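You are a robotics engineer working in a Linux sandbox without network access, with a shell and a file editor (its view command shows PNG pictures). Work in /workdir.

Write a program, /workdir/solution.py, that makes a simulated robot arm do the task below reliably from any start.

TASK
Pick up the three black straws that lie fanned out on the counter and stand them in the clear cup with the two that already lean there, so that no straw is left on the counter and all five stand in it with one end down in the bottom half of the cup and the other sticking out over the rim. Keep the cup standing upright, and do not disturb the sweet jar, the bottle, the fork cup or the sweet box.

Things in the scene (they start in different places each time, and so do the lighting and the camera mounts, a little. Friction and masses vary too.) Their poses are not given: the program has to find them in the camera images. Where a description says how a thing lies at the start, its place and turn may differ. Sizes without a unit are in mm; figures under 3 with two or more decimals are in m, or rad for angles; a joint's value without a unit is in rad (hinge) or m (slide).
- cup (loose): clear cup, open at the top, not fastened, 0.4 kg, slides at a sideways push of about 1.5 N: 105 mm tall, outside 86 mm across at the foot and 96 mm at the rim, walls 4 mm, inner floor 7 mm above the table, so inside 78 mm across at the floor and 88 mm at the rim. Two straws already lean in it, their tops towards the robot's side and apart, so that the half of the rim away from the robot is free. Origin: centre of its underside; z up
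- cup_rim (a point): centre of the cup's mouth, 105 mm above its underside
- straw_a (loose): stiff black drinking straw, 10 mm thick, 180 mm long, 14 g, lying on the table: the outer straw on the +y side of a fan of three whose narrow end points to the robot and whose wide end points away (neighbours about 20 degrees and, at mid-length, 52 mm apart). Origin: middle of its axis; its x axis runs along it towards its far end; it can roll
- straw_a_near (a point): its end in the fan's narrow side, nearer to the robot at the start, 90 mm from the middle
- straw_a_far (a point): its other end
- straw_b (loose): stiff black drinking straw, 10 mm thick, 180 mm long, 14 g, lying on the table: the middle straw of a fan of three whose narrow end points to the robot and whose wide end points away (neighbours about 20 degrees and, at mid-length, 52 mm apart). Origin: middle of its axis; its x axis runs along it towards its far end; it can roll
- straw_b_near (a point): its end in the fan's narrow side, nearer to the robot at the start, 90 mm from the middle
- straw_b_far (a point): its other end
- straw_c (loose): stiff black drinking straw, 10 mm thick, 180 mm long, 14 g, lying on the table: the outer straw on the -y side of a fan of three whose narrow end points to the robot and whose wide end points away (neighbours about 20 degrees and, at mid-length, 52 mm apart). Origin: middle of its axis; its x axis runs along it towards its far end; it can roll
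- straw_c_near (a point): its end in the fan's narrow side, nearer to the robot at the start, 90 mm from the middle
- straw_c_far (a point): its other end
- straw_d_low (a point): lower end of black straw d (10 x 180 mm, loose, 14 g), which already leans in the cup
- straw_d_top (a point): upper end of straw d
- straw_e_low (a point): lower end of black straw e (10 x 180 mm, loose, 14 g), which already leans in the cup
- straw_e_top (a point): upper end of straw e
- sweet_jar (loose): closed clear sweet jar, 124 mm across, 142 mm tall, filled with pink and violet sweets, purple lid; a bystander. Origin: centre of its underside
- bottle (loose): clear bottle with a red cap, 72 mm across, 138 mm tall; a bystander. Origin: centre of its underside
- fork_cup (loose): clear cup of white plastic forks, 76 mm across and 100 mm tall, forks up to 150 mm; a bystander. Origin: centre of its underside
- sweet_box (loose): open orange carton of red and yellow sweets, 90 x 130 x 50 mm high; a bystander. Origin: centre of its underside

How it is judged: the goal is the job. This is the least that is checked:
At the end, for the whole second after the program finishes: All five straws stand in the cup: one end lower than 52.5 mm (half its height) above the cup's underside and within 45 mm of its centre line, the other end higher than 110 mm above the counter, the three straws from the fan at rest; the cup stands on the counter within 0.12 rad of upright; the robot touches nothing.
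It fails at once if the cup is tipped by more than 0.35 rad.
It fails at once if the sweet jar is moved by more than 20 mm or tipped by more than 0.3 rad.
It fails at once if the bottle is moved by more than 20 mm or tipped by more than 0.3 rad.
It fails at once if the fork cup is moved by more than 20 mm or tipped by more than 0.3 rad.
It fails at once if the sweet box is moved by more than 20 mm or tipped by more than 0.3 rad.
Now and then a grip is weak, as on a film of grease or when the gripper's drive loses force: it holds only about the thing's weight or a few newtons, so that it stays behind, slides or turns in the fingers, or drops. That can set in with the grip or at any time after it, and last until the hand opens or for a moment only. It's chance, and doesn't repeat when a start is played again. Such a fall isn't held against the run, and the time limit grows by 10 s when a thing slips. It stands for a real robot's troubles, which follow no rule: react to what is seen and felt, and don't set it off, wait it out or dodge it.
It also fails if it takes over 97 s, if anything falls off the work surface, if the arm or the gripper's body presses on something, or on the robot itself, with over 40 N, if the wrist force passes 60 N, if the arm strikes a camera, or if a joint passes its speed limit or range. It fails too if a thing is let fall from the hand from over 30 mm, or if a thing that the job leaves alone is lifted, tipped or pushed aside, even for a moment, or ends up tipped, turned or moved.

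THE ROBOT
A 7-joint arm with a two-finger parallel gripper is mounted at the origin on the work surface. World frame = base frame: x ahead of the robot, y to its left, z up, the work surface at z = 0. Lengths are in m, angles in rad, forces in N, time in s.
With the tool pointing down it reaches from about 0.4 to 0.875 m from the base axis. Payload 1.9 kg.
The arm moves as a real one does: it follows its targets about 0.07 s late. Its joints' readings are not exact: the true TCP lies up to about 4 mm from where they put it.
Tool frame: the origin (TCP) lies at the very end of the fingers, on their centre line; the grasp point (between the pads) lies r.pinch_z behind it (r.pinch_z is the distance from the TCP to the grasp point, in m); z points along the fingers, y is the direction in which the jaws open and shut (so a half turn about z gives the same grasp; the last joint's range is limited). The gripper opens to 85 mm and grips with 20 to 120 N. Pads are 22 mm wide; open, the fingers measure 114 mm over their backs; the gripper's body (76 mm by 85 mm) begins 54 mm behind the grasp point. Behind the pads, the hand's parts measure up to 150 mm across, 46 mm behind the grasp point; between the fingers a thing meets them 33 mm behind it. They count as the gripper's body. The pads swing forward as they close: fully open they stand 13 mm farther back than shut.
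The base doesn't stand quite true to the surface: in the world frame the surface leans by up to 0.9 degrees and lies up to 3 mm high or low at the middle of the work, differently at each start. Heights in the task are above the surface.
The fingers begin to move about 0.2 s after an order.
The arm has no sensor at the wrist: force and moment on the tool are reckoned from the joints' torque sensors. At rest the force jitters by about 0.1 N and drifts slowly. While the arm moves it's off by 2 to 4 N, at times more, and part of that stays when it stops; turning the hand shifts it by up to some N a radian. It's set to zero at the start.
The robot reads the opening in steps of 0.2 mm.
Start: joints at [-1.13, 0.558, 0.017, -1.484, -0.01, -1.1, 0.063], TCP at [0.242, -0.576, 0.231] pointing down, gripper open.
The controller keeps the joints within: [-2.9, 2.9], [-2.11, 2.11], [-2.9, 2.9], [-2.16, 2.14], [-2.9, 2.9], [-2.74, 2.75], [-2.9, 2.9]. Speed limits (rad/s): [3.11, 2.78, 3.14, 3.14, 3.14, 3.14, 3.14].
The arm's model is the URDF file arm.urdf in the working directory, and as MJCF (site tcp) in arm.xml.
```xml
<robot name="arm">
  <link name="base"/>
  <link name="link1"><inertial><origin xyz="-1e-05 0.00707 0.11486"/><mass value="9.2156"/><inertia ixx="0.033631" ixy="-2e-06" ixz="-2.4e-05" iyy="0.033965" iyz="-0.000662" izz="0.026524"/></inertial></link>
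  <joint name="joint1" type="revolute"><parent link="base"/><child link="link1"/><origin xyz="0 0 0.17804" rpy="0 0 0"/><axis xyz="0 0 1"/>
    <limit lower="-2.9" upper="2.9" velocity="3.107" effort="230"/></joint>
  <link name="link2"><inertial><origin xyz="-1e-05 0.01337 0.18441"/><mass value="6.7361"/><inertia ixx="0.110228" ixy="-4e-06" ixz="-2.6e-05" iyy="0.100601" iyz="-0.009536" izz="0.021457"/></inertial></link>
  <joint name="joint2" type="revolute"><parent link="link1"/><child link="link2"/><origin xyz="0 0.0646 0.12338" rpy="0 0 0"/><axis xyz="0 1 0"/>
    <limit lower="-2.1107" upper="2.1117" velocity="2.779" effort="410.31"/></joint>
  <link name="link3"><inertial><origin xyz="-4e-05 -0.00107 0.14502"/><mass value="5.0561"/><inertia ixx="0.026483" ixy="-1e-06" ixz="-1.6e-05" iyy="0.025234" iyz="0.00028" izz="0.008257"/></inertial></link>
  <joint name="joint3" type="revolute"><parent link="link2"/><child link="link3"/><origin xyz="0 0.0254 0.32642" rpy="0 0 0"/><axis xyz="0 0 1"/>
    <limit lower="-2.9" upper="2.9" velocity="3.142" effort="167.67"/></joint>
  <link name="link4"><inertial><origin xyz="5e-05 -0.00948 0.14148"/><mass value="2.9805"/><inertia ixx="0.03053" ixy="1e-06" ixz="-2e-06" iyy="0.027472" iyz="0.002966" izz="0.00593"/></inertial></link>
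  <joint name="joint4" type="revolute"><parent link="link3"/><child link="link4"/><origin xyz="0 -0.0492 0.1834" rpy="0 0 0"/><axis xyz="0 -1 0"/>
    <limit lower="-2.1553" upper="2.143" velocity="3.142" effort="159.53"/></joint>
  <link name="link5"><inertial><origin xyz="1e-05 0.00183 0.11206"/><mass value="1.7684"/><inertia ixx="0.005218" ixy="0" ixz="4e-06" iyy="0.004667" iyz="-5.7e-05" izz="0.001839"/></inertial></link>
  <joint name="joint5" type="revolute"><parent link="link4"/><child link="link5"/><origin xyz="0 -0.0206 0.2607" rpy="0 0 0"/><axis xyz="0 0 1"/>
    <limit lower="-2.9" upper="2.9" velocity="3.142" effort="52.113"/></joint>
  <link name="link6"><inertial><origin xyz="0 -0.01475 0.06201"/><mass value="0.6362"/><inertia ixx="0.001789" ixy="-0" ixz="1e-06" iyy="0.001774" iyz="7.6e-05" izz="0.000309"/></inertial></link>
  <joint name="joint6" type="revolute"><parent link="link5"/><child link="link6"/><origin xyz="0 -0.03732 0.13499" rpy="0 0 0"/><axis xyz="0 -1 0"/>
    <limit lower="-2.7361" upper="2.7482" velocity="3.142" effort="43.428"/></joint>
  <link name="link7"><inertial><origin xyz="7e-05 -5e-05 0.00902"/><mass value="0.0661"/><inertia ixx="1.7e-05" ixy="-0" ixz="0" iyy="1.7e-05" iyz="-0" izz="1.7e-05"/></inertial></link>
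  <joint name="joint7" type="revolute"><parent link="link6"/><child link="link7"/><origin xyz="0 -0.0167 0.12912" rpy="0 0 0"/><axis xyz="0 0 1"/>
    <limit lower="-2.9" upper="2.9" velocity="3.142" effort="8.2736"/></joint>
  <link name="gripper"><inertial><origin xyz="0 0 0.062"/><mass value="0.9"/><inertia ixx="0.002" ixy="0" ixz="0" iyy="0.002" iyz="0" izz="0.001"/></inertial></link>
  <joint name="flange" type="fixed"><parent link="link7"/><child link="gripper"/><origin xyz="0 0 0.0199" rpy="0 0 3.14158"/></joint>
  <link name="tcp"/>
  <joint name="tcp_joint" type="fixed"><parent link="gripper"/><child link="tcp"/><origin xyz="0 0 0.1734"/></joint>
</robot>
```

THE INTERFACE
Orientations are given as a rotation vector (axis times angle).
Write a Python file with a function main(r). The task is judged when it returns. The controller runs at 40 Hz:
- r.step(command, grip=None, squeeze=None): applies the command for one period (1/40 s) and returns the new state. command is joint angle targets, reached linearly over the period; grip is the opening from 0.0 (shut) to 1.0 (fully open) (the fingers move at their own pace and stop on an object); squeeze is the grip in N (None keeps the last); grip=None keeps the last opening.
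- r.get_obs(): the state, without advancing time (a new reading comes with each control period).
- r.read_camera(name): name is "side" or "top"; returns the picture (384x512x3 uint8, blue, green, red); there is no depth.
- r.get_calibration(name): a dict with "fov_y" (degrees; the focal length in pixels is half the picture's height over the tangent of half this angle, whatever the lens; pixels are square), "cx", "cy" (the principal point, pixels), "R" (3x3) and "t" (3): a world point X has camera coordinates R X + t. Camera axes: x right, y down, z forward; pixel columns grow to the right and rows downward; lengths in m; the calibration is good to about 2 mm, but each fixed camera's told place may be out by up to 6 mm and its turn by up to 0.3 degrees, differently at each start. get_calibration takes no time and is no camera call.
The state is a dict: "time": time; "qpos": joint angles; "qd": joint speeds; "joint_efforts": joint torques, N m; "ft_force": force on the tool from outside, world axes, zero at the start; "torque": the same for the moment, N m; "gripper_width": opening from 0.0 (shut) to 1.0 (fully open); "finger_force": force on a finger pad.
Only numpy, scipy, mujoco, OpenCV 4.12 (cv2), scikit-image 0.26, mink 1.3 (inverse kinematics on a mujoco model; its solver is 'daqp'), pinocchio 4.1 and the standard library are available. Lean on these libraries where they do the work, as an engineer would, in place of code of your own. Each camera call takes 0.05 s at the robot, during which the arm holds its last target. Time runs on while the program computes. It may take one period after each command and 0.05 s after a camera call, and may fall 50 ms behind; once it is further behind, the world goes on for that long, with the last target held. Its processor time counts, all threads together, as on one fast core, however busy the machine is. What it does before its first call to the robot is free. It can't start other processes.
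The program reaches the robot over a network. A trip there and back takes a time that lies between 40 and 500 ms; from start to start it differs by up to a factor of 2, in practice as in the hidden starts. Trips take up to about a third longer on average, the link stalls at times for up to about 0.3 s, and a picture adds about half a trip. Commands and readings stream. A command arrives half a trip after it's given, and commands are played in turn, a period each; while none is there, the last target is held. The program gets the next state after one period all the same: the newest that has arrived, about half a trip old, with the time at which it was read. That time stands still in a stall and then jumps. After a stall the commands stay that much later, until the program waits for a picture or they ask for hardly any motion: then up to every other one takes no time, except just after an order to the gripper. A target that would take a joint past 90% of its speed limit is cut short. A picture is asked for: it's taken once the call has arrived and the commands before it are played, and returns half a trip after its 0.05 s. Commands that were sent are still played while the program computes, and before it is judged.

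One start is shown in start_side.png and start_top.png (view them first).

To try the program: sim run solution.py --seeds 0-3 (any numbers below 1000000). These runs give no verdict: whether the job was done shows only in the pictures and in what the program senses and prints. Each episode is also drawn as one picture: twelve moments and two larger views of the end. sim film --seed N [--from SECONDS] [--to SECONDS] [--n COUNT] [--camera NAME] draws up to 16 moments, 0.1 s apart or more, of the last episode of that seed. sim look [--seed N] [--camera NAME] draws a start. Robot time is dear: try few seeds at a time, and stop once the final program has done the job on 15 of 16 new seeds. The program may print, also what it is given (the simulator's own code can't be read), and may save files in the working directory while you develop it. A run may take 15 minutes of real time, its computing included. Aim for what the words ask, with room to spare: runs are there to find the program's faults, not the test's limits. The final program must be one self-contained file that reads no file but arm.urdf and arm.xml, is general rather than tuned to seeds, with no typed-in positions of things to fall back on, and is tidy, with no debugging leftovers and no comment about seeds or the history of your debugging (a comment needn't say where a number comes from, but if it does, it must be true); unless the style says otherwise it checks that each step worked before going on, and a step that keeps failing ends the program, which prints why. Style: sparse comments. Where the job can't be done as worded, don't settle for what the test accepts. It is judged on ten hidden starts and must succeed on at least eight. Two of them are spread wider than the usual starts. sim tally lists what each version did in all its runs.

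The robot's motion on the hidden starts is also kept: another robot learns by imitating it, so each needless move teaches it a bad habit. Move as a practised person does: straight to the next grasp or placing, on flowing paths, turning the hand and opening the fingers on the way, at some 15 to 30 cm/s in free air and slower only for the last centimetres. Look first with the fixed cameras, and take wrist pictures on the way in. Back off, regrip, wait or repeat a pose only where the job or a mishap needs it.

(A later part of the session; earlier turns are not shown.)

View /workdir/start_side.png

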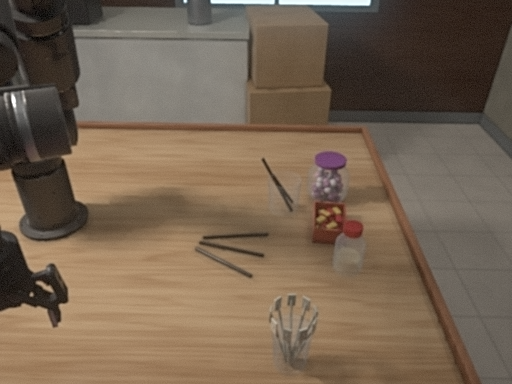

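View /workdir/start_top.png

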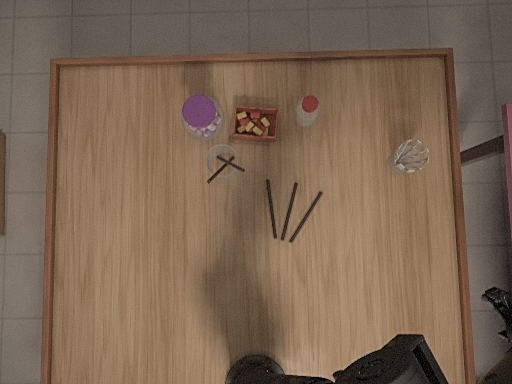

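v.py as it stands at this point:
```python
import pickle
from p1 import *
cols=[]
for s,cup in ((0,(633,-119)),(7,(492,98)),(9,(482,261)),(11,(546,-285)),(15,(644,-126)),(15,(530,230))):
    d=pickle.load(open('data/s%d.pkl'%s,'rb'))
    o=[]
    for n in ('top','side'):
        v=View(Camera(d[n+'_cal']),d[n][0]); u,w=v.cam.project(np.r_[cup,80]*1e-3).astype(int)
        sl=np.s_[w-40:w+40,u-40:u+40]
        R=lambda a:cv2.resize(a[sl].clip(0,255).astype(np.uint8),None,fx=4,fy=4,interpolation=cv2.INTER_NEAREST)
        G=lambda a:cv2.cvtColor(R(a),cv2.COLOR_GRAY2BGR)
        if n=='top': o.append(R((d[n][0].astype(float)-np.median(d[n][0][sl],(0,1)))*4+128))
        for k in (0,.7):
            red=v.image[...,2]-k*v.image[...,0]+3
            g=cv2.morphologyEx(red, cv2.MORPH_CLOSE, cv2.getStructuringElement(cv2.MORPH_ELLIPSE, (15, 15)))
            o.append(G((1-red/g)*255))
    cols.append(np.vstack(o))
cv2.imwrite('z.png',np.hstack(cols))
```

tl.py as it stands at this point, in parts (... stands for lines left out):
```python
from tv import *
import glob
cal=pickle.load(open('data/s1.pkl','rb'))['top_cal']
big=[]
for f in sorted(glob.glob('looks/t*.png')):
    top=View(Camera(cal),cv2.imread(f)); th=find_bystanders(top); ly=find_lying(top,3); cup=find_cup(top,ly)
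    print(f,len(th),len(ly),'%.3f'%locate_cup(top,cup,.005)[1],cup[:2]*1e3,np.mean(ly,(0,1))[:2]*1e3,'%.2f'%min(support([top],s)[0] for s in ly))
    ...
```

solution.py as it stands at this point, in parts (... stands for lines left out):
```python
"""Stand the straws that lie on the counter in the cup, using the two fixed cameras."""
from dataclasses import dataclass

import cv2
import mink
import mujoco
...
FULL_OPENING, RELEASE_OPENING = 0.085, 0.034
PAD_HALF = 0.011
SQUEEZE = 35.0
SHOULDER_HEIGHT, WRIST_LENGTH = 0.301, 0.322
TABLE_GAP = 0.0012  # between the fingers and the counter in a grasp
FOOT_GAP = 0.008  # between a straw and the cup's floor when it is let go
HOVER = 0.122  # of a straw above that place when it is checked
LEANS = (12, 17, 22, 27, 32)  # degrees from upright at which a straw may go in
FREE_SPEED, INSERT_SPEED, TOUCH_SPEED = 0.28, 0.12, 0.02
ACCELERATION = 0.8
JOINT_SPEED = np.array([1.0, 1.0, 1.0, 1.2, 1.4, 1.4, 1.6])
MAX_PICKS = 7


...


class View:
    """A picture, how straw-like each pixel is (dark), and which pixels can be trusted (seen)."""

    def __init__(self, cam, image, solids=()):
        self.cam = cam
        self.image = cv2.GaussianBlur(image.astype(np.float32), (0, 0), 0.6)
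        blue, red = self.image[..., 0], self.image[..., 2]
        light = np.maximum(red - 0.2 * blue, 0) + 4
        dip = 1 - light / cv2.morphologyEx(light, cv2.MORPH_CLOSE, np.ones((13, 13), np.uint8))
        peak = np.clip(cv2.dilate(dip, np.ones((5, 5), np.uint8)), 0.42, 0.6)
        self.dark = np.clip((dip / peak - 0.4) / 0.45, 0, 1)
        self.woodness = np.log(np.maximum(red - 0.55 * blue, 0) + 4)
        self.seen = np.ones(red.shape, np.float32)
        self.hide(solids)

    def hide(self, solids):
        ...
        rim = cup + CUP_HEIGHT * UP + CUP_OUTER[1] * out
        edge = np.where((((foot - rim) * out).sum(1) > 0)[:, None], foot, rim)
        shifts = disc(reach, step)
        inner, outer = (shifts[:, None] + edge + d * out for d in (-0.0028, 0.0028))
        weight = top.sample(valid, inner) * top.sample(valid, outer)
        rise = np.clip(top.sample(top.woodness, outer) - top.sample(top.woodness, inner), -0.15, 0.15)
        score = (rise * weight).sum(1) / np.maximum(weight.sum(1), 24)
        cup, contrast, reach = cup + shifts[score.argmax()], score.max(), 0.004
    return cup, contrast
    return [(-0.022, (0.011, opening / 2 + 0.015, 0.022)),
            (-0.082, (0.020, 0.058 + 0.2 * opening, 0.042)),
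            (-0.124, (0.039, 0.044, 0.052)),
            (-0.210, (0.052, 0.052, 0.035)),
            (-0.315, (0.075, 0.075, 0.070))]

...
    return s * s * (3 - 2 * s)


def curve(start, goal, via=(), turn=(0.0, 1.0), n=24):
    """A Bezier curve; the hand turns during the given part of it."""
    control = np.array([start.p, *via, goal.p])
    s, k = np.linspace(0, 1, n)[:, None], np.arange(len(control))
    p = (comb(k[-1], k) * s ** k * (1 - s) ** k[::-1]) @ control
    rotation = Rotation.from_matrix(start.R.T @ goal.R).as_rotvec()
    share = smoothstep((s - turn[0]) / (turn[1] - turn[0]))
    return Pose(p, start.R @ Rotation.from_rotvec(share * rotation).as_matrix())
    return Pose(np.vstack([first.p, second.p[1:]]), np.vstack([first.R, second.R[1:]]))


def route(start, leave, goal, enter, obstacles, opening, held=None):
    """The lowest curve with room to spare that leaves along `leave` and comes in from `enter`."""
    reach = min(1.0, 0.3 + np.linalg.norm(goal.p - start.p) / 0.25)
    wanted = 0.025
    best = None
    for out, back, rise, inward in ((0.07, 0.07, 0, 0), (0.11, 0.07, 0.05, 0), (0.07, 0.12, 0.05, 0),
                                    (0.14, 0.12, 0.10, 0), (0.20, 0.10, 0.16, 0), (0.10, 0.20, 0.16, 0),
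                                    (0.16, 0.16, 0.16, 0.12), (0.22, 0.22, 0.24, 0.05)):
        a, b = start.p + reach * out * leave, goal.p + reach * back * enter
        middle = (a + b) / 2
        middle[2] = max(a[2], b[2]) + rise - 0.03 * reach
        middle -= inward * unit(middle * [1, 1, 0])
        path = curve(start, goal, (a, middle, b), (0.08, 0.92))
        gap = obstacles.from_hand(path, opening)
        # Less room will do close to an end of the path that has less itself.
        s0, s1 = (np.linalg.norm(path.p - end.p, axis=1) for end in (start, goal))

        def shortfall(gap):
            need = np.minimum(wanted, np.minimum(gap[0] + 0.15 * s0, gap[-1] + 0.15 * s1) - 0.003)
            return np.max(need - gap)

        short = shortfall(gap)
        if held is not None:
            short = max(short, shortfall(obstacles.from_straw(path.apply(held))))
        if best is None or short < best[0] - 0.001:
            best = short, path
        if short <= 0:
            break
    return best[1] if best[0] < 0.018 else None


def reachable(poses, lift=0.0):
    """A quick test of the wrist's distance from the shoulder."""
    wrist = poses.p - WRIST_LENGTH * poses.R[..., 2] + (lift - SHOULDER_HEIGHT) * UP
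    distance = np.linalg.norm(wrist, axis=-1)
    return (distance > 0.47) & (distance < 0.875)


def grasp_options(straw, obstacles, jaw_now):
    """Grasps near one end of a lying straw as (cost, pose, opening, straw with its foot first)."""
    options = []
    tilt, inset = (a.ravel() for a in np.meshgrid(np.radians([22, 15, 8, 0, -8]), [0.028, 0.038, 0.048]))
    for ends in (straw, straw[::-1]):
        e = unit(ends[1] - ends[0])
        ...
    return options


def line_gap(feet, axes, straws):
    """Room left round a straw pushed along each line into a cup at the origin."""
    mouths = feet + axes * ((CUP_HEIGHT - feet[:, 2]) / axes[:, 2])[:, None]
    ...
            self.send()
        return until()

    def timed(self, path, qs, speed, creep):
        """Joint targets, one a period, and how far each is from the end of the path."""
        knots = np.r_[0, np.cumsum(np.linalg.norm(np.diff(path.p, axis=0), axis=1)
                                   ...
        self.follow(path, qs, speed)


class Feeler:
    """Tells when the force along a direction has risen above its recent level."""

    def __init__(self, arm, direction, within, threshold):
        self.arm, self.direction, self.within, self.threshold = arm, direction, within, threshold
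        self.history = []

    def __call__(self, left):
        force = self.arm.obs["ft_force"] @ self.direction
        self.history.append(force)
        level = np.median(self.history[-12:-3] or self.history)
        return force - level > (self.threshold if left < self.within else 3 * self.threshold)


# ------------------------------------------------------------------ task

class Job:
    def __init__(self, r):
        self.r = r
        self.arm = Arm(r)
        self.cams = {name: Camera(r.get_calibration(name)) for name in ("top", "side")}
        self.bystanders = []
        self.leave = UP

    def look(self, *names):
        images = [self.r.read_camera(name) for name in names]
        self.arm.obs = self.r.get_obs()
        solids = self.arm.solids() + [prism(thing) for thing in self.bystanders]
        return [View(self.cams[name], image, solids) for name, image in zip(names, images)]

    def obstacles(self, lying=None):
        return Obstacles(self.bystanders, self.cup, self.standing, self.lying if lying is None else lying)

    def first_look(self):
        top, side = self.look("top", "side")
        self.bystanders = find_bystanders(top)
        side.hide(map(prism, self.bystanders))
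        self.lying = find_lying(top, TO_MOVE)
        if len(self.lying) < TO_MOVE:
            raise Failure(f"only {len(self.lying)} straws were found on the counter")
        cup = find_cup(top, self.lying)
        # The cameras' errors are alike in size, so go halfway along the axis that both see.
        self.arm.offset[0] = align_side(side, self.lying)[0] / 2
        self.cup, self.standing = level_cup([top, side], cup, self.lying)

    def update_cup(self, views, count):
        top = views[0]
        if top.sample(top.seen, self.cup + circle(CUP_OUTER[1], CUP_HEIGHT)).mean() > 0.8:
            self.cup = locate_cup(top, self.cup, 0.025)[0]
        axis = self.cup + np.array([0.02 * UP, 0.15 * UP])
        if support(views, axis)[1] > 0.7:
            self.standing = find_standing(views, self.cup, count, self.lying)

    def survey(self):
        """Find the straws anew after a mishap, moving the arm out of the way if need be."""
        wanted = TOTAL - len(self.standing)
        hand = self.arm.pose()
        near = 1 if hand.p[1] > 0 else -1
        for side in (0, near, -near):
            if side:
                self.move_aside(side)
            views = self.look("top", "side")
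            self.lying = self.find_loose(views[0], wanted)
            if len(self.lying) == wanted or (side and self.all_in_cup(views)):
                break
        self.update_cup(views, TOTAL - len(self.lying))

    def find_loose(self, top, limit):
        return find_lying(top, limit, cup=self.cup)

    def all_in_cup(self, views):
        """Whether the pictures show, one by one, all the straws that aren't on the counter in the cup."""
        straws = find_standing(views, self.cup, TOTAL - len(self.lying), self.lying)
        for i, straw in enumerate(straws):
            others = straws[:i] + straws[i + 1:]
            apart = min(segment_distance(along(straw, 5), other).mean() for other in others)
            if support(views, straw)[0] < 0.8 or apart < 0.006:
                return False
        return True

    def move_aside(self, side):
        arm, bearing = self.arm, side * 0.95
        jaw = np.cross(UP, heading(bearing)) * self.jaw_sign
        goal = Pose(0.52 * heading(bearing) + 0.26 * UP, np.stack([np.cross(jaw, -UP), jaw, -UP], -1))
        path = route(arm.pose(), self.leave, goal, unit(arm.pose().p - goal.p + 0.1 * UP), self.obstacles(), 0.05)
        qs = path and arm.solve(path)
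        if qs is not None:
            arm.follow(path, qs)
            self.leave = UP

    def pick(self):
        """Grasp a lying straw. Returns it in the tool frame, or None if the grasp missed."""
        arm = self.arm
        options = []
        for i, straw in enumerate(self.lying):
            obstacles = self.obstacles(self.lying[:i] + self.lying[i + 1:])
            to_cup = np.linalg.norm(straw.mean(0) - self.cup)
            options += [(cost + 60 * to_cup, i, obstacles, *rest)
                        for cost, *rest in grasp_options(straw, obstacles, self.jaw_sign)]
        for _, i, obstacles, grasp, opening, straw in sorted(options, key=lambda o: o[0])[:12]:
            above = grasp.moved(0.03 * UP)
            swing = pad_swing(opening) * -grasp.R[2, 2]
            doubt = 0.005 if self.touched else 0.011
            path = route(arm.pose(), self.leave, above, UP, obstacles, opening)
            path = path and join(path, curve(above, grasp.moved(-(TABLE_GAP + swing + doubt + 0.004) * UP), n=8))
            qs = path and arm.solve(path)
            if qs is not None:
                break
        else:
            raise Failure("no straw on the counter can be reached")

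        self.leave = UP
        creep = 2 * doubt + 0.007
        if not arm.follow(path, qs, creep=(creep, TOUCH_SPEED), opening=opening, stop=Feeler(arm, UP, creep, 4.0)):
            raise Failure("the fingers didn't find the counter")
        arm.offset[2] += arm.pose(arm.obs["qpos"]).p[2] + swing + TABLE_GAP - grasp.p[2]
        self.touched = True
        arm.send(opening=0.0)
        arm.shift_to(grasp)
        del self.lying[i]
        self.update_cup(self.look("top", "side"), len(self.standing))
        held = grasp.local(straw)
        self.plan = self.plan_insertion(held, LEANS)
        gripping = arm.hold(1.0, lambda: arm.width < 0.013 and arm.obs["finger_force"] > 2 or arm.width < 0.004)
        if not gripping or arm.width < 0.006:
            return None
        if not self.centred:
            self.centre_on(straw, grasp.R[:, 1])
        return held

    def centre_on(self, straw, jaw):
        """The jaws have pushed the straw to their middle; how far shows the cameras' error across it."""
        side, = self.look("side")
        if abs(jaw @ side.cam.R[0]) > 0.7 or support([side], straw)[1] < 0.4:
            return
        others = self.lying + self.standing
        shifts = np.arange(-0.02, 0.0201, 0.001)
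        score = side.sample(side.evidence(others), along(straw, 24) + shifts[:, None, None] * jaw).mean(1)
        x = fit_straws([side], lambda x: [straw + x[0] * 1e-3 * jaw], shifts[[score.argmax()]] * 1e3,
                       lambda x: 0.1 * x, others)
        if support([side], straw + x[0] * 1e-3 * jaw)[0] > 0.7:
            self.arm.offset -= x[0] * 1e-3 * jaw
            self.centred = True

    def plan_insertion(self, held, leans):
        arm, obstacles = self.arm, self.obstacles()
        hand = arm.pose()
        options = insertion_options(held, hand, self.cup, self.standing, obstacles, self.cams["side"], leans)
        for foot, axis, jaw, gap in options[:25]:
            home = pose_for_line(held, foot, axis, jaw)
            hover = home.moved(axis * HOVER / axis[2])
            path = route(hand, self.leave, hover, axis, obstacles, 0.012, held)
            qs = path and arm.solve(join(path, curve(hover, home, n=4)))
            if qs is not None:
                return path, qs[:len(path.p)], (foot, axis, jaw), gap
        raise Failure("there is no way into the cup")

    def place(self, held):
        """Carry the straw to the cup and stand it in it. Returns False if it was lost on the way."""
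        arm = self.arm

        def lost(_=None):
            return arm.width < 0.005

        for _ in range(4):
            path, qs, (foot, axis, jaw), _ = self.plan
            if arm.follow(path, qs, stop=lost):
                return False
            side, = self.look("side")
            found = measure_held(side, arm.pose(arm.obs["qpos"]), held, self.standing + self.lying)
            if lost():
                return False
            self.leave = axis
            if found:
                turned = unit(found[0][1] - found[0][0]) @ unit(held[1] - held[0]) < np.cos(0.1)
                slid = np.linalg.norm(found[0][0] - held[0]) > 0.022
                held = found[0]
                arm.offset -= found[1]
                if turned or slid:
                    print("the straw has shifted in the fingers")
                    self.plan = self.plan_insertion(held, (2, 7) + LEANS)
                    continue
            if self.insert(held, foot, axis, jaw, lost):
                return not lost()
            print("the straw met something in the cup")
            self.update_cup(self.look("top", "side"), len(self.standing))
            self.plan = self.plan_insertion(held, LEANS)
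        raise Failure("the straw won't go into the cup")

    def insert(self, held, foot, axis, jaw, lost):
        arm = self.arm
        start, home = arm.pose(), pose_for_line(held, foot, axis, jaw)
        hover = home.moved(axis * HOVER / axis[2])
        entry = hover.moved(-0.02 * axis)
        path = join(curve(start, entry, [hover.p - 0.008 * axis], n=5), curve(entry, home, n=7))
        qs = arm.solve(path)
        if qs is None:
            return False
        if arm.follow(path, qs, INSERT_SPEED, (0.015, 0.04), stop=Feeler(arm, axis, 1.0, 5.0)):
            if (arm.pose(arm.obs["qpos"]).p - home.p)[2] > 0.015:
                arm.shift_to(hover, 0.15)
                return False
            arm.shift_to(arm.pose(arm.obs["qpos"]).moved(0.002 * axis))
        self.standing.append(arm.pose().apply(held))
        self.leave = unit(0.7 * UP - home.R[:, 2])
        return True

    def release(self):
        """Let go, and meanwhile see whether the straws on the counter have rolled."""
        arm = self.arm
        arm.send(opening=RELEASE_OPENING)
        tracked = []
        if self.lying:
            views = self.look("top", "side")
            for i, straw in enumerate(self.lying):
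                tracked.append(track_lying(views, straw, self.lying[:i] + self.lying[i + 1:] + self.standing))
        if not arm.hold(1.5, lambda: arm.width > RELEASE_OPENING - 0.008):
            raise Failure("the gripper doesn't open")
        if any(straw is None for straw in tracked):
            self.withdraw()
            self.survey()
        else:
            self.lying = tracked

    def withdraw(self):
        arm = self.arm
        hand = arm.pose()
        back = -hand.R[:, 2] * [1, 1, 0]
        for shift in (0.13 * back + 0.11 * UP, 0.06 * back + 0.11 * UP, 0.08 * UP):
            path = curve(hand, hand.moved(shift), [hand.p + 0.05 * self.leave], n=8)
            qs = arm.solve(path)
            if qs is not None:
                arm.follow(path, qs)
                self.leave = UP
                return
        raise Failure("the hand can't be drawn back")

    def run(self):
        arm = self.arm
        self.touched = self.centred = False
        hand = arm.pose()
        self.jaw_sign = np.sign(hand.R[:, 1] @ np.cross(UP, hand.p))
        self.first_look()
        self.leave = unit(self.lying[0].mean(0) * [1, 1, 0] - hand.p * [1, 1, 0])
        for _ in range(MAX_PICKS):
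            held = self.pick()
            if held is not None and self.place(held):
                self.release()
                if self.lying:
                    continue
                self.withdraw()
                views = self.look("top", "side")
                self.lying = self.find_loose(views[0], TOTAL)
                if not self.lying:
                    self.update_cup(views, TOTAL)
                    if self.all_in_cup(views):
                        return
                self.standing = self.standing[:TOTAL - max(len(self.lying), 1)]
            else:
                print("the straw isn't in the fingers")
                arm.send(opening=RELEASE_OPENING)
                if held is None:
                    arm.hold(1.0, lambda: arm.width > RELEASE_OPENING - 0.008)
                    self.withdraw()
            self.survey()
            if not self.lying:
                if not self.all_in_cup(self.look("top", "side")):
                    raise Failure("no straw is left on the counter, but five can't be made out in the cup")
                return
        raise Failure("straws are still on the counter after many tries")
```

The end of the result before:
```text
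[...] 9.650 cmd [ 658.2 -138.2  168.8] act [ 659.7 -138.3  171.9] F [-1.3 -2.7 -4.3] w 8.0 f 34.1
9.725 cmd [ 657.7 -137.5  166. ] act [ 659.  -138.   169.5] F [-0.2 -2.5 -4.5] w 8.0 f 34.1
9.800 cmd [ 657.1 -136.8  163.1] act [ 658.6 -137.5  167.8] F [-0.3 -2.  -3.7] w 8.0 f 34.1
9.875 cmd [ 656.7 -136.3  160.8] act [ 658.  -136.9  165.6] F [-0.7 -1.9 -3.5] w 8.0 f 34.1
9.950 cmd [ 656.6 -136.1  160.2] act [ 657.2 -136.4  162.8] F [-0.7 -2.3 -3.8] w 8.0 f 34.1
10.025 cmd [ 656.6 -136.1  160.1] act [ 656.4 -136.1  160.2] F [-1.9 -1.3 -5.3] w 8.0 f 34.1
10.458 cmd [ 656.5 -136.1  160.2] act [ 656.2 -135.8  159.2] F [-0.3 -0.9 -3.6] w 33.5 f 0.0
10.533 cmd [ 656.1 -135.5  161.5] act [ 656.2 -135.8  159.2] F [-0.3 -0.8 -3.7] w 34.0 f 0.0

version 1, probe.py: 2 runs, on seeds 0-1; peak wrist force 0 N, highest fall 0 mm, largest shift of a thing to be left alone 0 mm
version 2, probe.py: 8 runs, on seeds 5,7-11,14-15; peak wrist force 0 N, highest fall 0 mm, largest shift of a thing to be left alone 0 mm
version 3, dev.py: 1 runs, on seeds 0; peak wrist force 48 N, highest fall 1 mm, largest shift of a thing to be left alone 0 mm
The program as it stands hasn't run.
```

```bash
cd /workdir; export OMP_NUM_THREADS=1 OPENBLAS_NUM_THREADS=1; cat > v.py <<'E'
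import pickle
import solution as S
from solution import *
np.set_printoptions(precision=1,suppress=True,linewidth=200)
L=pickle.load(open('logs/s0.pkl','rb')); vs=[]
for l in L['looks']:
    if l['n'][0]=='top' and 'cup' in l and l['t'] not in():
        im,seen,R,t,f,c=l['views'][0]; cam=Camera.__new__(Camera); cam.R,cam.t,cam.f,cam.c=R,t,f,c
        v=View(cam,im); 
        if v.sample(seen.astype(np.float32),l['cup'][None])>.5: vs.append((v,l['cup']))
for s in (1,5,7,8,9,10,11,14,15):
    d=pickle.load(open('data/s%d.pkl'%s,'rb')); top=View(Camera(d['top_cal']),d['top'][0]); find_bystanders(top); vs.append((top,find_cup(top,find_lying(top,3))))
for dr in (0,-.001,-.002,-.003,-.004,-.005):
    S.CUP_OUTER=(.043+dr,.048+dr); o=[locate_cup(v,c,.015) for v,c in vs]
    print(dr,np.array([x[1] for x in o])*100,np.array([x[0][1] for x in o[:7]])*1e3)
E
python3 v.py
```

```text
0 [ 7.9  6.4  5.8  5.2  6.5  5.2  8.7  9.8  9.6 10.9  6.6 10.7  9.1  9.7  9.8 10.5] [-119.1 -119.1 -116.3 -124.9 -117.4 -125.6 -119.2]
-0.001 [ 8.1  6.9  6.4  5.2  7.2  5.3  9.5 10.2 10.5 10.8  6.8 10.9  9.7  9.9  9.8 11. ] [-118.7 -118.4 -117.  -114.2 -117.4 -124.5 -118.1]
-0.002 [ 8.   7.   6.7  5.3  7.7  5.5  9.7 10.2 10.9 10.4  7.1 10.4  9.9 10.1  9.3 10.7] [-118.  -117.7 -117.  -123.1 -117.4 -123.1 -117.4]
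-0.003 [ 7.1  6.4  6.5  5.2  7.6  5.5  9.3  9.5 10.2  9.5  7.3  9.1  9.3  9.9  8.3  9.4] [-117.3 -117.7 -117.  -120.9 -117.4 -122.4 -117.4]
-0.004 [5.9 5.4 5.9 5.7 7.  5.5 8.5 8.5 8.7 8.1 7.4 7.4 8.2 9.2 7.2 7.6] [-117.3 -117.7 -117.  -118.8 -116.7 -118.5 -116.7]
-0.005 [4.8 4.  5.2 6.2 6.2 6.2 7.4 7.4 7.  6.8 7.  5.7 7.1 8.2 6.5 5.8] [-114.8 -115.2 -114.5 -119.2 -114.9 -119.2 -116. ]
```

```bash
cd /workdir; cat > ed.py <<'E'
class Ed:
    def __init__(s,f='solution.py'): s.f=f; s.s=open(f).read()
    def rep(s,a,b):
        assert s.s.count(a)==1,(s.s.count(a),a)
        s.s=s.s.replace(a,b)
    def span(s,a,b,new):
        i=s.s.index(a); j=s.s.index(b,i); s.s=s.s[:i]+new+s.s[j:]
    def save(s): open(s.f,'w').write(s.s)
E
python3 - <<'E'
from ed import Ed
e=Ed()
e.rep("for d in (-0.0028, 0.0028))","for d in (-0.004, 0.0015))")
e.rep("        score = (rise * weight)","        rise = np.maximum(rise, -0.6 * rise)  # a glint makes the wall the brighter\n        score = (rise * weight)")
e.rep('''    def __init__(self, cam, image, solids=()):''','''    def __init__(self, cam, image, solids=(), background=None):''')
e.span("        light = np.maximum(red","        dip =","""        self.light = light = np.maximum(red - 0.2 * blue, 0) + 4
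        self.seen = np.ones(red.shape, np.float32)
        if background is not None:
            light = np.minimum(light / background.light, 1.1)
            self.seen[background.light < 0.35 * np.median(background.light[200:])] = 0
""")
e.rep("        self.seen = np.ones(red.shape, np.float32)\n        self.hide(solids)","        self.hide(solids)")
e.rep('''    """A picture, how straw-like each pixel is (dark), and which pixels can be trusted (seen)."""''',
'''    """A picture, how straw-like each pixel is (dark), and which pixels can be trusted (seen).

    Given an earlier view as background, only what has appeared since counts as dark.
    """''')
e.rep("TABLE_GAP = 0.0012 ","TABLE_GAP = 0.0018 ")
e.rep("FREE_SPEED, INSERT_SPEED, TOUCH_SPEED = 0.28, 0.12, 0.02","FREE_SPEED, INSERT_SPEED, TOUCH_SPEED = 0.28, 0.12, 0.011")
e.rep("(-0.210, (0.052, 0.052, 0.035))","(-0.210, (0.045, 0.045, 0.035))")

e.span("def route(","def grasp_options",'''def route(start, leave, goal, enter, obstacles, opening, held=None):
    """A short curve with room to spare that leaves along `leave` and comes in from `enter`, or None."""
    scale = min(1.0, 0.3 + np.linalg.norm(goal.p - start.p) / 0.25)
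    shapes = []
    for out, back, rise, inward in product((0.07, 0.13, 0.21), (0.05, 0.11, 0.19), (0, 0.08, 0.18), (0, 0.14)):
        a, b = start.p + scale * out * leave, goal.p + scale * back * enter
        middle = (a + b) / 2
        shapes.append([start.p, a, middle + rise * UP - inward * unit(middle * [1, 1, 0]), b, goal.p])
    points = bezier(np.array(shapes), 24)
    turnings = [curve(start, goal, turn=turn).R for turn in ((0.1, 0.95), (0.35, 1.0), (0.0, 0.7))]

    def shortfall(p, gap):
        # Less room will do close to an end of the path that has less itself.
        near_ends = [gap[i] + 0.15 * np.linalg.norm(p - p[i], axis=1) - 0.003 for i in (0, -1)]
        return np.max(np.minimum(PATH_ROOM, np.minimum(*near_ends)) - gap)

    best, least = None, 0.015
    for p in points[np.argsort(np.linalg.norm(np.diff(points, axis=1), axis=2).sum(1))]:
        for R in turnings:
            path = Pose(p, R)
            short = -1 if held is None else shortfall(p, obstacles.from_straw(path.apply(held)))
            if short < least:
                short = max(short, shortfall(p, obstacles.from_hand(path, opening)))
            if short <= 0.002:
                return path
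            if short < least:
                best, least = path, short - 0.002
    return best


def reachable(poses, lift=0.0):
    """A quick test that the wrist is within reach and well bent."""
    wrist = poses.p - WRIST_LENGTH * poses.R[..., 2] + (lift - SHOULDER_HEIGHT) * UP
    distance = np.linalg.norm(wrist, axis=-1, keepdims=True)
    line = wrist / distance
    cos = np.clip((distance ** 2 + FOREARM ** 2 - UPPER_ARM ** 2) / (2 * distance * FOREARM), -1, 1)
    forearm = cos * line - np.sqrt(1 - cos ** 2) * unit(UP - line * line[..., 2:])
    bent = (forearm * poses.R[..., 2]).sum(-1) < np.cos(0.5)
    return (distance[..., 0] > 0.47) & (distance[..., 0] < 0.875) & bent


''')
e.rep('''def curve(start''','''def bezier(control, n):
    s, k = np.linspace(0, 1, n)[:, None], np.arange(control.shape[-2])
    return (comb(k[-1], k) * s ** k * (1 - s) ** k[::-1]) @ control


def curve(start''')
e.span("    control = np.array([start.p, *via","    rotation =","    p, s = bezier(np.array([start.p, *via, goal.p]), n), np.linspace(0, 1, n)[:, None]\n")
e.rep("from dataclasses import dataclass\n","from dataclasses import dataclass\nfrom itertools import product\n")
e.rep("SHOULDER_HEIGHT, WRIST_LENGTH = 0.301, 0.322","SHOULDER_HEIGHT, UPPER_ARM, FOREARM, WRIST_LENGTH = 0.301, 0.510, 0.396, 0.322\nPATH_ROOM = 0.022")
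e.span("def grasp_options","def line_gap",'''def grasp_options(straw, obstacles, jaw_sign, widest):
    """Grasps near one end of a lying straw as (cost, pose, opening, straw with its foot first), the best first.

    The hand leans towards the end that will be on top, so that it needn't lie flat over the cup.
    """
    options = []
    tilt, inset = (a.ravel() for a in np.meshgrid(np.radians([25, 20, 15, 10, 5, 0, -6]), [0.028, 0.038, 0.048]))
    for ends in (straw, straw[::-1]):
        e = unit(ends[1] - ends[0])
        outward = e @ unit(ends[1] * [1, 1, 0])
        jaw = np.cross(UP, e) * jaw_sign
        z = -np.cos(tilt)[:, None] * UP - np.sin(tilt)[:, None] * e
        R = np.stack([np.cross(jaw, z), np.broadcast_to(jaw, z.shape), z], -1)
        p = (ends[1] - inset[:, None] * e) * [1, 1, 0] + (PAD_HALF * np.abs(np.sin(tilt)) + TABLE_GAP)[:, None] * UP
        poses = Pose(p, R)
        for opening in (widest, widest - 0.008, 0.024):
            gap = obstacles.from_hand(poses, opening)
            cost = (np.maximum(0.008 - gap, 0) * 2500 - tilt * 20 + (inset - 0.028) * 400
                    + (widest - opening) * 500 + 15 * max(0.3 - outward, 0))
            options += [(cost[i], poses[i], opening, ends) for i in np.nonzero(reachable(poses) & (gap > -0.003))[0]]
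    return sorted(options, key=lambda option: option[0])


''')

e.span("    def timed(","    def brake",'''    def timed(self, path, qs, speed, slow):
        """Joint targets along a path, one a period."""
        knots = np.r_[0, np.cumsum(np.linalg.norm(np.diff(path.p, axis=0), axis=1)
                                   + 0.05 * np.abs(np.diff(qs, axis=0)).max(1) + 1e-6)]
        s = np.linspace(0, knots[-1], 300)
        joints = CubicSpline(knots, qs)
        step = np.linalg.norm(np.diff(CubicSpline(knots, path.p)(s), axis=0), axis=1)
        limit = np.where(np.cumsum(step[::-1])[::-1] < slow, 0.05, speed)
        ds = s[1]
        q = joints(s)
        v = ds / np.maximum(step / limit, (np.abs(np.diff(q, axis=0)) / JOINT_SPEED).max(1))
        bends = ds * np.sqrt(JOINT_ACCELERATION / (np.abs(np.diff(q, 2, axis=0)) + 1e-12)).min(1)
        v = np.r_[0, np.minimum(np.minimum(v[1:], v[:-1]), bends), 0]
        for order in (range(1, len(v)), range(len(v) - 2, -1, -1)):
            for i in order:
                v[i] = min(v[i], np.sqrt(v[i - order.step] ** 2 + 2 * ACCELERATION * ds))
        t = np.r_[0, np.cumsum(2 * ds / (v[1:] + v[:-1]))]
        return joints(gaussian_filter1d(np.interp(np.arange(-2 * DT, t[-1] + 3 * DT, DT), t, s), 1.5, mode="nearest"))

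    def follow(self, path, qs, speed=FREE_SPEED, slow=0.0, opening=None, stop=None, brake=False):
        """Play a path, slowly for the last `slow` metres. Returns whether stop() cut it short."""
        targets = self.timed(path, qs, speed, slow)
        for i, q in enumerate(targets):
            self.send(q, opening if i == len(targets) // 4 else None)
            if stop and stop():
                if brake:
                    self.brake(targets[i:])
                return True
        return False

    def jacobian_step(self, shift):
        self.config.update(self.q)
        local = self.config.data.site("tcp").xmat.reshape(3, 3).T @ shift
        return np.linalg.pinv(self.config.get_frame_jacobian("tcp", "site")) @ np.r_[local, 0, 0, 0]

    def touch_down(self, depth):
        """Creep down until the fingers feel something; returns the TCP's height there, or None."""
        down, feel = self.jacobian_step(-UP), Feeler(self, UP, 6.0)
        bottom = self.pose().p[2] - depth
        while (target := self.pose().p[2]) > bottom:
            height = self.pose(self.obs["qpos"]).p[2]
            if feel() or self.obs["finger_force"] > 1.0:
                return height
            # The arm is stiff, so never let the target run far ahead of it, even if the link stalls.
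            speed = TOUCH_SPEED if height - target < 0.0024 else 0.2 * TOUCH_SPEED
            self.send(self.q + down * speed * DT)
        return None

    def rise_to(self, height, opening):
        start, rise = self.q, self.jacobian_step(UP * (height - self.pose().p[2]))
        for share in (0.3, 0.55, 0.75, 0.9, 1.0):
            self.send(start + share * rise, opening if share == 0.55 else None)

''')
e.rep("MAX_PICKS","MAX_PICKS") if 0 else None
e.rep("JOINT_SPEED = np.array([1.0, 1.0, 1.0, 1.2, 1.4, 1.4, 1.6])","JOINT_SPEED = np.array([1.0, 1.0, 1.0, 1.2, 1.4, 1.4, 1.6])\nJOINT_ACCELERATION = np.array([2.5, 2.5, 2.5, 3.0, 5.0, 5.0, 6.0])")
e.span("class Feeler","def main",'''class Feeler:
    """Tells when the force along a direction has risen above its recent level."""

    def __init__(self, arm, direction, threshold):
        self.arm, self.direction, self.threshold = arm, direction, threshold
        self.history = []

    def __call__(self):
        self.history.append(self.arm.obs["ft_force"] @ self.direction)
        return self.history[-1] - np.median(self.history[-14:-3] or self.history[:1]) > self.threshold


def pad_swing(opening):
    """How much farther back the pads stand than when they hold a straw."""
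    return 0.013 * ((opening - 0.01) / (FULL_OPENING - 0.01)) ** 2.1


# ------------------------------------------------------------------ task

class Job:
    def __init__(self, r):
        self.r = r
        self.arm = Arm(r)
        self.cams = {name: Camera(r.get_calibration(name)) for name in ("top", "side")}
        self.bystanders, self.lying, self.standing = [], [], []
        self.cup = self.backdrop = self.plan = None
        self.touched = self.centred = False
        self.leave = UP  # the way in which the hand has to set off
        hand = self.arm.pose()
        self.jaw_sign = np.sign(hand.R[:, 1] @ np.cross(UP, hand.p))

    def look(self, *names, background=None):
        images = [self.r.read_camera(name) for name in names]
        self.arm.obs = self.r.get_obs()
        solids = self.arm.solids() + ([] if background else [prism(thing) for thing in self.bystanders])
        return [View(self.cams[name], image, solids, background) for name, image in zip(names, images)]

    def obstacles(self, lying=None):
        return Obstacles(self.bystanders, self.cup, self.standing, self.lying if lying is None else lying)

    def first_look(self):
        top, side = self.look("top", "side")
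        self.backdrop = side
        self.bystanders = find_bystanders(top)
        side.hide(map(prism, self.bystanders))
        self.lying = find_lying(top, TO_MOVE)
        if len(self.lying) < TO_MOVE:
            raise Failure(f"only {len(self.lying)} straws were found on the counter")
        cup = find_cup(top, self.lying)
        # The cameras' errors are alike in size, so go halfway along the axis that both see.
        self.arm.offset[0] = align_side(side, self.lying)[0] / 2
        self.cup, self.standing = level_cup([top, side], cup, self.lying)
        self.leave = unit((self.lying[0].mean(0) - self.arm.pose().p) * [1, 1, 0])

    def update_cup(self, views, count):
        top = views[0]
        if top.sample(top.seen, self.cup + circle(CUP_OUTER[1], CUP_HEIGHT)).mean() > 0.8:
            (_, stayed), (place, moved) = (locate_cup(top, self.cup, reach) for reach in (0.0, 0.025))
            if moved > 1.2 * stayed:
                self.cup = place
        if support(views, self.cup + np.outer([0.02, 0.15], UP))[1] > 0.7:
            self.standing = find_standing(views, self.cup, count, self.lying)

    def all_in_cup(self, views):
        """Whether each straw that isn't on the counter can be made out in the cup."""
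        self.update_cup(views, TOTAL - len(self.lying))
        for i, straw in enumerate(self.standing):
            others = self.standing[:i] + self.standing[i + 1:]
            apart = min(segment_distance(along(straw, 5), other).mean() for other in others)
            if support(views, straw)[0] < 0.8 or apart < 0.005:
                return False
        return len(self.lying) + len(self.standing) == TOTAL

    def survey(self, expected):
        """Find the straws on the counter, moving the arm out of the way if any is unaccounted for."""
        near = 1 if self.arm.pose().p[1] > 0 else -1
        for side in (0, near, -near):
            if side:
                self.move_aside(side)
            views = self.look("top", "side")
            self.lying = [s for s in find_lying(views[0], TOTAL - 1, self.cup) if support(views, s)[0] > 0.65]
            if self.lying and len(self.lying) >= expected:
                self.update_cup(views, TOTAL - len(self.lying))
                return
            if (side or not expected) and self.all_in_cup(views):
                return
        if not self.lying:
            raise Failure("no straw is seen on the counter, but five can't be made out in the cup")

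    def move_aside(self, side):
        arm, out = self.arm, heading(side * 0.95)
        jaw = np.cross(UP, out) * self.jaw_sign
        start, goal = arm.pose(), Pose(0.52 * out + 0.26 * UP, np.stack([np.cross(jaw, -UP), jaw, -UP], -1))
        path = route(start, self.leave, goal, unit(start.p - goal.p + 0.1 * UP), self.obstacles(), 0.05)
        qs = path and arm.solve(path)
        if qs is not None:
            arm.follow(path, qs)
            self.leave = UP

    def plan_grasp(self, height):
        """The way to just above a straw; the one that leaves the hand least room to lean goes first."""
        arm, choices = self.arm, []
        for i, straw in enumerate(self.lying):
            obstacles = self.obstacles(self.lying[:i] + self.lying[i + 1:])
            options = grasp_options(straw, obstacles, self.jaw_sign, 0.038 if self.centred else 0.046)
            if options:
                upright = -options[0][1].R[2, 2]
                choices.append((0.1 * np.linalg.norm(straw.mean(0) - self.cup) - upright, i, obstacles, options))
        for _, i, obstacles, options in sorted(choices, key=lambda choice: choice[0]):
            for _, grasp, opening, straw in options[:5]:
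                above, start = grasp.moved(0.03 * UP), grasp.moved((height - TABLE_GAP - pad_swing(opening)) * UP)
                path = route(arm.pose(), self.leave, above, UP, obstacles, opening)
                path = path and join(path, curve(above, start, n=5))
                qs = path and arm.solve(path)
                if qs is not None:
                    return i, straw, grasp, opening, path, qs
        raise Failure("no straw on the counter can be reached")

    def pick(self):
        """Grasp a lying straw. Returns it in the tool frame, or None if the grasp missed."""
        arm = self.arm
        doubt = 0.005 if self.touched else 0.011
        i, straw, grasp, opening, path, qs = self.plan_grasp(doubt)
        arm.follow(path, qs, slow=0.012, opening=opening)
        self.leave = UP
        height = arm.touch_down(doubt + 0.014)
        if height is None:
            raise Failure("the fingers didn't find the counter")
        arm.offset[2] += height + pad_swing(opening) * -grasp.R[2, 2] + TABLE_GAP - grasp.p[2]
        self.touched = True
        arm.rise_to(grasp.p[2], opening=0.0)

        del self.lying[i]
        self.update_cup(self.look("top", "side"), len(self.standing))
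        self.plan = self.plan_insertion(grasp.local(straw), LEANS)
        arm.hold(1.0, lambda: arm.width < 0.012)
        if not 0.006 < arm.width < 0.012:
            return None
        hand = arm.pose(arm.obs["qpos"])
        held = hand.local(straw) * [1, 0, 1]
        if not self.centred:
            self.centre_on(hand.apply(held), hand.R[:, 1])
        return held

    def centre_on(self, straw, jaw):
        """The jaws have pushed the straw to their middle; how far shows the cameras' error across it."""
        side, = self.look("side")
        if abs(jaw @ side.cam.R[0]) > 0.8 or support([side], straw)[1] < 0.4:
            return
        others = self.lying + self.standing
        shifts = np.arange(-0.018, 0.0181, 0.001)
        score = side.sample(side.evidence(others), along(straw, 24) + shifts[:, None, None] * jaw).mean(1)
        x = fit_straws([side], lambda x: [straw + x[0] * 1e-3 * jaw], shifts[[score.argmax()]] * 1e3,
                       lambda x: 0.1 * x, others)
        if support([side], straw + x[0] * 1e-3 * jaw)[0] > 0.7:
            self.arm.offset -= x[0] * 1e-3 * jaw
            self.centred = True

    def plan_insertion(self, held, leans):
        arm, obstacles = self.arm, self.obstacles()
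        hand = arm.pose()
        options = insertion_options(held, hand, self.cup, self.standing, obstacles, self.cams["side"], leans)
        for foot, axis, jaw, gap in options[:25]:
            home = pose_for_line(held, foot, axis, jaw)
            hover = home.moved(axis * HOVER / axis[2])
            path = route(hand, self.leave, hover, axis, obstacles, 0.012, held)
            qs = path and arm.solve(join(path, curve(hover, home, n=4)))
            if qs is not None:
                return path, qs[:len(path.p)], (foot, axis, jaw), gap
        raise Failure("there is no way into the cup")

    def lost(self):
        return self.arm.width < 0.005

    def place(self, held):
        """Carry the straw to the cup and stand it in it. Returns False if it was lost on the way."""
        arm = self.arm
        for _ in range(5):
            path, qs, line, _ = self.plan
            if arm.follow(path, qs, stop=self.lost, brake=True):
                return False
            self.leave = line[1]
            side, = self.look("side", background=self.backdrop)
            if self.lost():
                return False
            found = measure_held(side, arm.pose(arm.obs["qpos"]), held, self.standing + self.lying)
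            if found:
                shifted = np.linalg.norm(found[0][0] - held[0]) > 0.018
                held = found[0]
                arm.offset -= found[1]
                if shifted:
                    print("the straw has shifted in the fingers")
                    hanging = unit(arm.pose().R @ (held[1] - held[0]))[2] > np.cos(0.15)
                    self.plan = self.plan_insertion(held, (0, 3) if hanging else (2, 7) + LEANS)
                    continue
            if self.insert(held, *line):
                return not self.lost()
            print("the straw met something in the cup")
            self.update_cup(self.look("top", "side"), len(self.standing))
            self.plan = self.plan_insertion(held, LEANS)
        raise Failure("the straw won't go into the cup")

    def insert(self, held, foot, axis, jaw):
        arm = self.arm
        start, home = arm.pose(), pose_for_line(held, foot, axis, jaw)
        hover = home.moved(axis * HOVER / axis[2])
        entry = hover.moved(-0.02 * axis)
        path = join(curve(start, entry, [hover.p - 0.008 * axis], n=5), curve(entry, home, n=7))
        qs = arm.solve(path)
        if qs is None:
            return False
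        if arm.follow(path, qs, INSERT_SPEED, 0.015, stop=Feeler(arm, axis, 5.0)):
            if (arm.pose(arm.obs["qpos"]).p - home.p)[2] > 0.015:
                arm.shift_to(hover, 0.15)
                return False
            arm.shift_to(arm.pose(arm.obs["qpos"]).moved(0.002 * axis))
        self.standing.append(arm.pose().apply(held))
        self.leave = unit(0.7 * UP - home.R[:, 2])
        return True

    def release(self):
        """Let go, and meanwhile follow the straws on the counter. Returns whether they are all still there."""
        arm = self.arm
        arm.send(opening=RELEASE_OPENING)
        tracked = []
        if self.lying:
            views = self.look("top", "side")
            tracked = [track_lying(views, straw, self.lying[:i] + self.lying[i + 1:] + self.standing)
                       for i, straw in enumerate(self.lying)]
        if not arm.hold(1.5, lambda: arm.width > RELEASE_OPENING - 0.008):
            raise Failure("the gripper doesn't open")
        self.lying = [old if new is None else new for old, new in zip(self.lying, tracked)]
        return all(new is not None for new in tracked)

    def withdraw(self):
        arm = self.arm
        hand = arm.pose()
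        back = -hand.R[:, 2] * [1, 1, 0]
        for shift in (0.13 * back + 0.11 * UP, 0.06 * back + 0.11 * UP, 0.08 * UP):
            path = curve(hand, hand.moved(shift), [hand.p + 0.05 * self.leave], n=8)
            qs = arm.solve(path)
            if qs is not None:
                arm.follow(path, qs)
                self.leave = UP
                return
        raise Failure("the hand can't be drawn back")

    def run(self):
        self.first_look()
        for _ in range(MAX_PICKS):
            held = self.pick()
            if held is not None and self.place(held):
                if not self.release() or not self.lying:
                    self.withdraw()
                    self.survey(len(self.lying))
            else:
                print("the straw isn't in the fingers")
                self.arm.send(opening=RELEASE_OPENING)
                if held is None or len(self.lying) + len(self.standing) == TOTAL:
                    self.arm.hold(1.0, lambda: self.arm.width > RELEASE_OPENING - 0.008)
                    self.withdraw()
                self.survey(TOTAL - len(self.standing))
            if not self.lying:
                return
        raise Failure("straws are still on the counter after many tries")


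''')
e.save()
E
cat > fake.py <<'E'
import pickle,time,sys,glob,os
import solution as S
from solution import *
np.set_printoptions(precision=2,suppress=True,linewidth=160)
def cupsim(n):
    w=''.join('<geom type="box" size=".002 .0065 .0526" pos="%f %f .0525" euler="0 0 %f" />'.replace('euler="0 0 %f"','quat="%s"')%(.0435*np.cos(a),.0435*np.sin(a),' '.join(map(str,Rotation.from_euler('ZY',[a,.0476]).as_quat(scalar_first=True)))) for a in np.arange(24)*np.pi/12)
    b='<body><freejoint/><geom type="capsule" size=".005 .085" mass=".014" condim="6" friction="0.5 0.0005 0.00005"/></body>'*n
    return mujoco.MjModel.from_xml_string('<mujoco><option cone="elliptic"/><default><geom friction=".5" solref=".005 1"/></default><worldbody><geom type="plane" size="1 1 1" pos="0 0 .007"/>%s%s</worldbody></mujoco>'%(w,b))
M={n:cupsim(n) for n in range(1,6)}
def settle(st,cup):
    m=M[len(st)]; d=mujoco.MjData(m)
    for i,s in enumerate(st):
        d.qpos[7*i:7*i+3]=s.mean(0)-cup; d.qpos[7*i+3:7*i+7]=Rotation.align_vectors([s[1]-s[0]],[UP])[0].as_quat(scalar_first=True)
    mujoco.mj_step(m,d,1200)
    return [cup+d.xpos[i+1]+np.outer([-.09,.09],d.xmat[i+1].reshape(3,3)[:,2]) for i in range(len(st))]
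class R:
    def __init__(s,cal): s.d=cal; s.q=np.array([-1.13,0.558,0.017,-1.484,-0.01,-1.1,0.063]); s.t=0; s.w=1; s.log=[]; s.P=[]; s.m=mujoco.MjModel.from_xml_path('arm.xml'); s.da=mujoco.MjData(s.m)
    def get_calibration(s,n): return s.d[n+'_cal']
    def get_obs(s):
        s.da.qpos[:]=s.q; mujoco.mj_kinematics(s.m,s.da); Rm=s.da.site_xmat[0].reshape(3,3)
        z=s.da.site_xpos[0,2]-.011*abs(Rm[2,0])+pad_swing(max(s.w*.085,.01))*-Rm[2,2]
        return dict(time=s.t,qpos=s.q,ft_force=UP*0,gripper_width=s.w,finger_force=20*(z<0))
    def step(s,q,grip=None,squeeze=None):
        s.q=q; s.t+=DT; s.log.append(q)
        if grip is not None: s.w=max(grip,.118)
        o=s.get_obs(); s.P.append(s.da.site_xpos[0].copy()); return o
cal=pickle.load(open('data/s1.pkl','rb'))
if not os.path.exists('scenes.pkl'):
    sc={}
    for f in sorted(glob.glob('looks/t*.png')):
        top=View(Camera(cal['top_cal']),cv2.imread(f)); th=find_bystanders(top); ly=find_lying(top,3); cup=find_cup(top,ly)
        st=find_standing([top],cup,2,ly)
        st=[cup+np.array([f0:=-.033*(h:=unit((s[1]-s[0])*[1,1,0]))+.013*UP+k*.004*np.cross(UP,h), f0+.18*unit((.072-.012*k)*h+.092*UP)])+k*.008*UP for k,s in enumerate(st)]
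        sc[f]=(th,ly,cup,settle(st,cup))
    pickle.dump(sc,open('scenes.pkl','wb'))
sc=pickle.load(open('scenes.pkl','rb'))
S.measure_held=lambda *a:None
def uc(j,*a): j.standing=settle(j.standing,j.cup)
Job.update_cup=uc
Job.centre_on=lambda j,*a:setattr(j,'centred',True)
S.track_lying=lambda v,s,o:s
Job.look=lambda j,*n,**k:[None]*len(n)
Job.survey=lambda *a:None
pi=Job.plan_insertion; rec=[]
def p(self,held,leans):
    t=time.process_time(); o=pi(self,held,leans); foot,ax,jaw=o[2][:3]; h=pose_for_line(held,foot,ax,jaw)
    rec.append([len(self.standing),np.degrees(np.arcsin(-unit(held[1]-held[0])[2])),o[3]*1e3,np.degrees(np.arccos(ax[2])),np.degrees(np.arctan2(ax[1],ax[0])),np.degrees(np.arcsin(-h.R[2,2])),self.obstacles().from_hand(h,.034)*1e3,o[0].p[:,2].max()*100,time.process_time()-t,abs(o[1][-1][5]),abs(o[1][-1][6])]); return o
Job.plan_insertion=p
if __name__=='__main__':
  T=[]
  for f,(th,ly,cup,st) in sc.items():
    if len(sys.argv)>1 and not any(a in f for a in sys.argv[1:]): continue
    def fl(j): j.bystanders,j.lying,j.cup,j.standing=th,list(ly),cup,list(st); j.leave=unit((ly[0].mean(0)-j.arm.pose().p)*[1,1,0])
    Job.first_look=fl; r=R(cal); j=Job(r); n=len(rec)
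    try: j.run()
    except Failure as ex: print(f,ex,len(j.standing),cup,np.mean(ly,(0,1))); print(np.array(rec[n:])); continue
    fin=np.array(settle(j.standing,cup))-cup
    if fin[:,0,2].max()>.035 or fin[:,1,2].min()<.13: print(f,'final',fin[:,:,2])
    L=np.array(r.log); T.append([r.t,np.linalg.norm(np.diff(r.P,axis=0),axis=1).sum(),np.array(r.P)[:,2].max(),np.abs(L[:,2]).max()])
  rec=np.array(rec); print('n tilt gap lean az elev room zmax cpu q6 q7')
  for k in (2,3,4): print(np.percentile(rec[rec[:,0]==k],[0,10,50,90,100],axis=0))
  print(np.percentile(T,[0,10,50,90,100],axis=0))
E
export OMP_NUM_THREADS=1 OPENBLAS_NUM_THREADS=1; python3 v.py | head -1; time python3 fake.py
```

```text
0 [ 8.1  6.9  6.5  5.5  7.3  5.5  9.5 10.1 10.6 10.8  7.  10.7  9.7  9.9  9.7 10.9] [-118.  -117.7 -117.7 -117.4 -118.1 -117.4 -118.1]
looks/t103.png no straw on the counter can be reached 3 [0.65 0.14 0.  ] [ 0.5  -0.26  0.  ]
[[ 2.   10.   10.57 17.   10.   22.99 18.68 29.12  0.05  0.99  2.3 ]]
the straw met something in the cup
n tilt gap lean az elev room zmax cpu q6 q7
[[   2.     -6.      0.24   12.   -120.     17.2     0.26   26.46    0.05    0.55    1.4 ]
 [   2.      0.      4.17   17.    -40.     17.2    11.8    27.55    0.05    0.85    1.84]
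 [   2.     10.      9.99   22.    -10.     30.7    17.39   29.11    0.05    1.15    2.14]
 [   2.     25.     11.28   31.5    39.     40.87   27.09   29.68    0.08    1.5     2.34]
 [   2.     25.     11.7    32.     50.     47.     35.37   30.66    0.28    2.02    2.5 ]]
[[   3.     -6.     -2.4    12.   -170.     17.2    -4.94   25.63    0.06    0.6     0.51]
 [   3.     -6.      0.92   12.   -130.     19.92    4.93   27.49    0.06    0.92    1.82]
 [   3.     20.      8.54   17.    -10.     33.99   13.87   29.48    0.06    1.36    2.36]
 [   3.     25.      9.81   27.    120.     40.87   17.71   30.05    0.08    1.8     2.65]
 [   3.     25.     10.57   32.    180.     45.52   20.15   31.8     0.12    2.02    2.85]]
[[   4.     -6.     -1.76   12.   -170.     19.92   -1.44   27.09    0.07    0.49    1.33]
 [   4.     10.      3.43   12.   -130.     22.4     9.88   28.15    0.07    0.61    1.49]
 [   4.     25.      5.5    22.     10.     36.89   13.73   29.19    0.08    1.18    2.04]
 [   4.     25.      7.93   27.    108.     50.17   21.2    31.5     0.13    1.67    2.66]
 [   4.     25.      9.46   32.    170.     52.     30.62   35.4     0.63    2.27    2.85]]
[[23.85  3.08  0.28  0.02]
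 [24.4   3.29  0.29  0.03]
 [25.57  3.69  0.3   0.08]
 [27.12  4.17  0.32  1.02]
 [29.25  4.47  0.35  1.36]]

real	0m39.379s
user	0m39.197s
sys	0m0.156s
```

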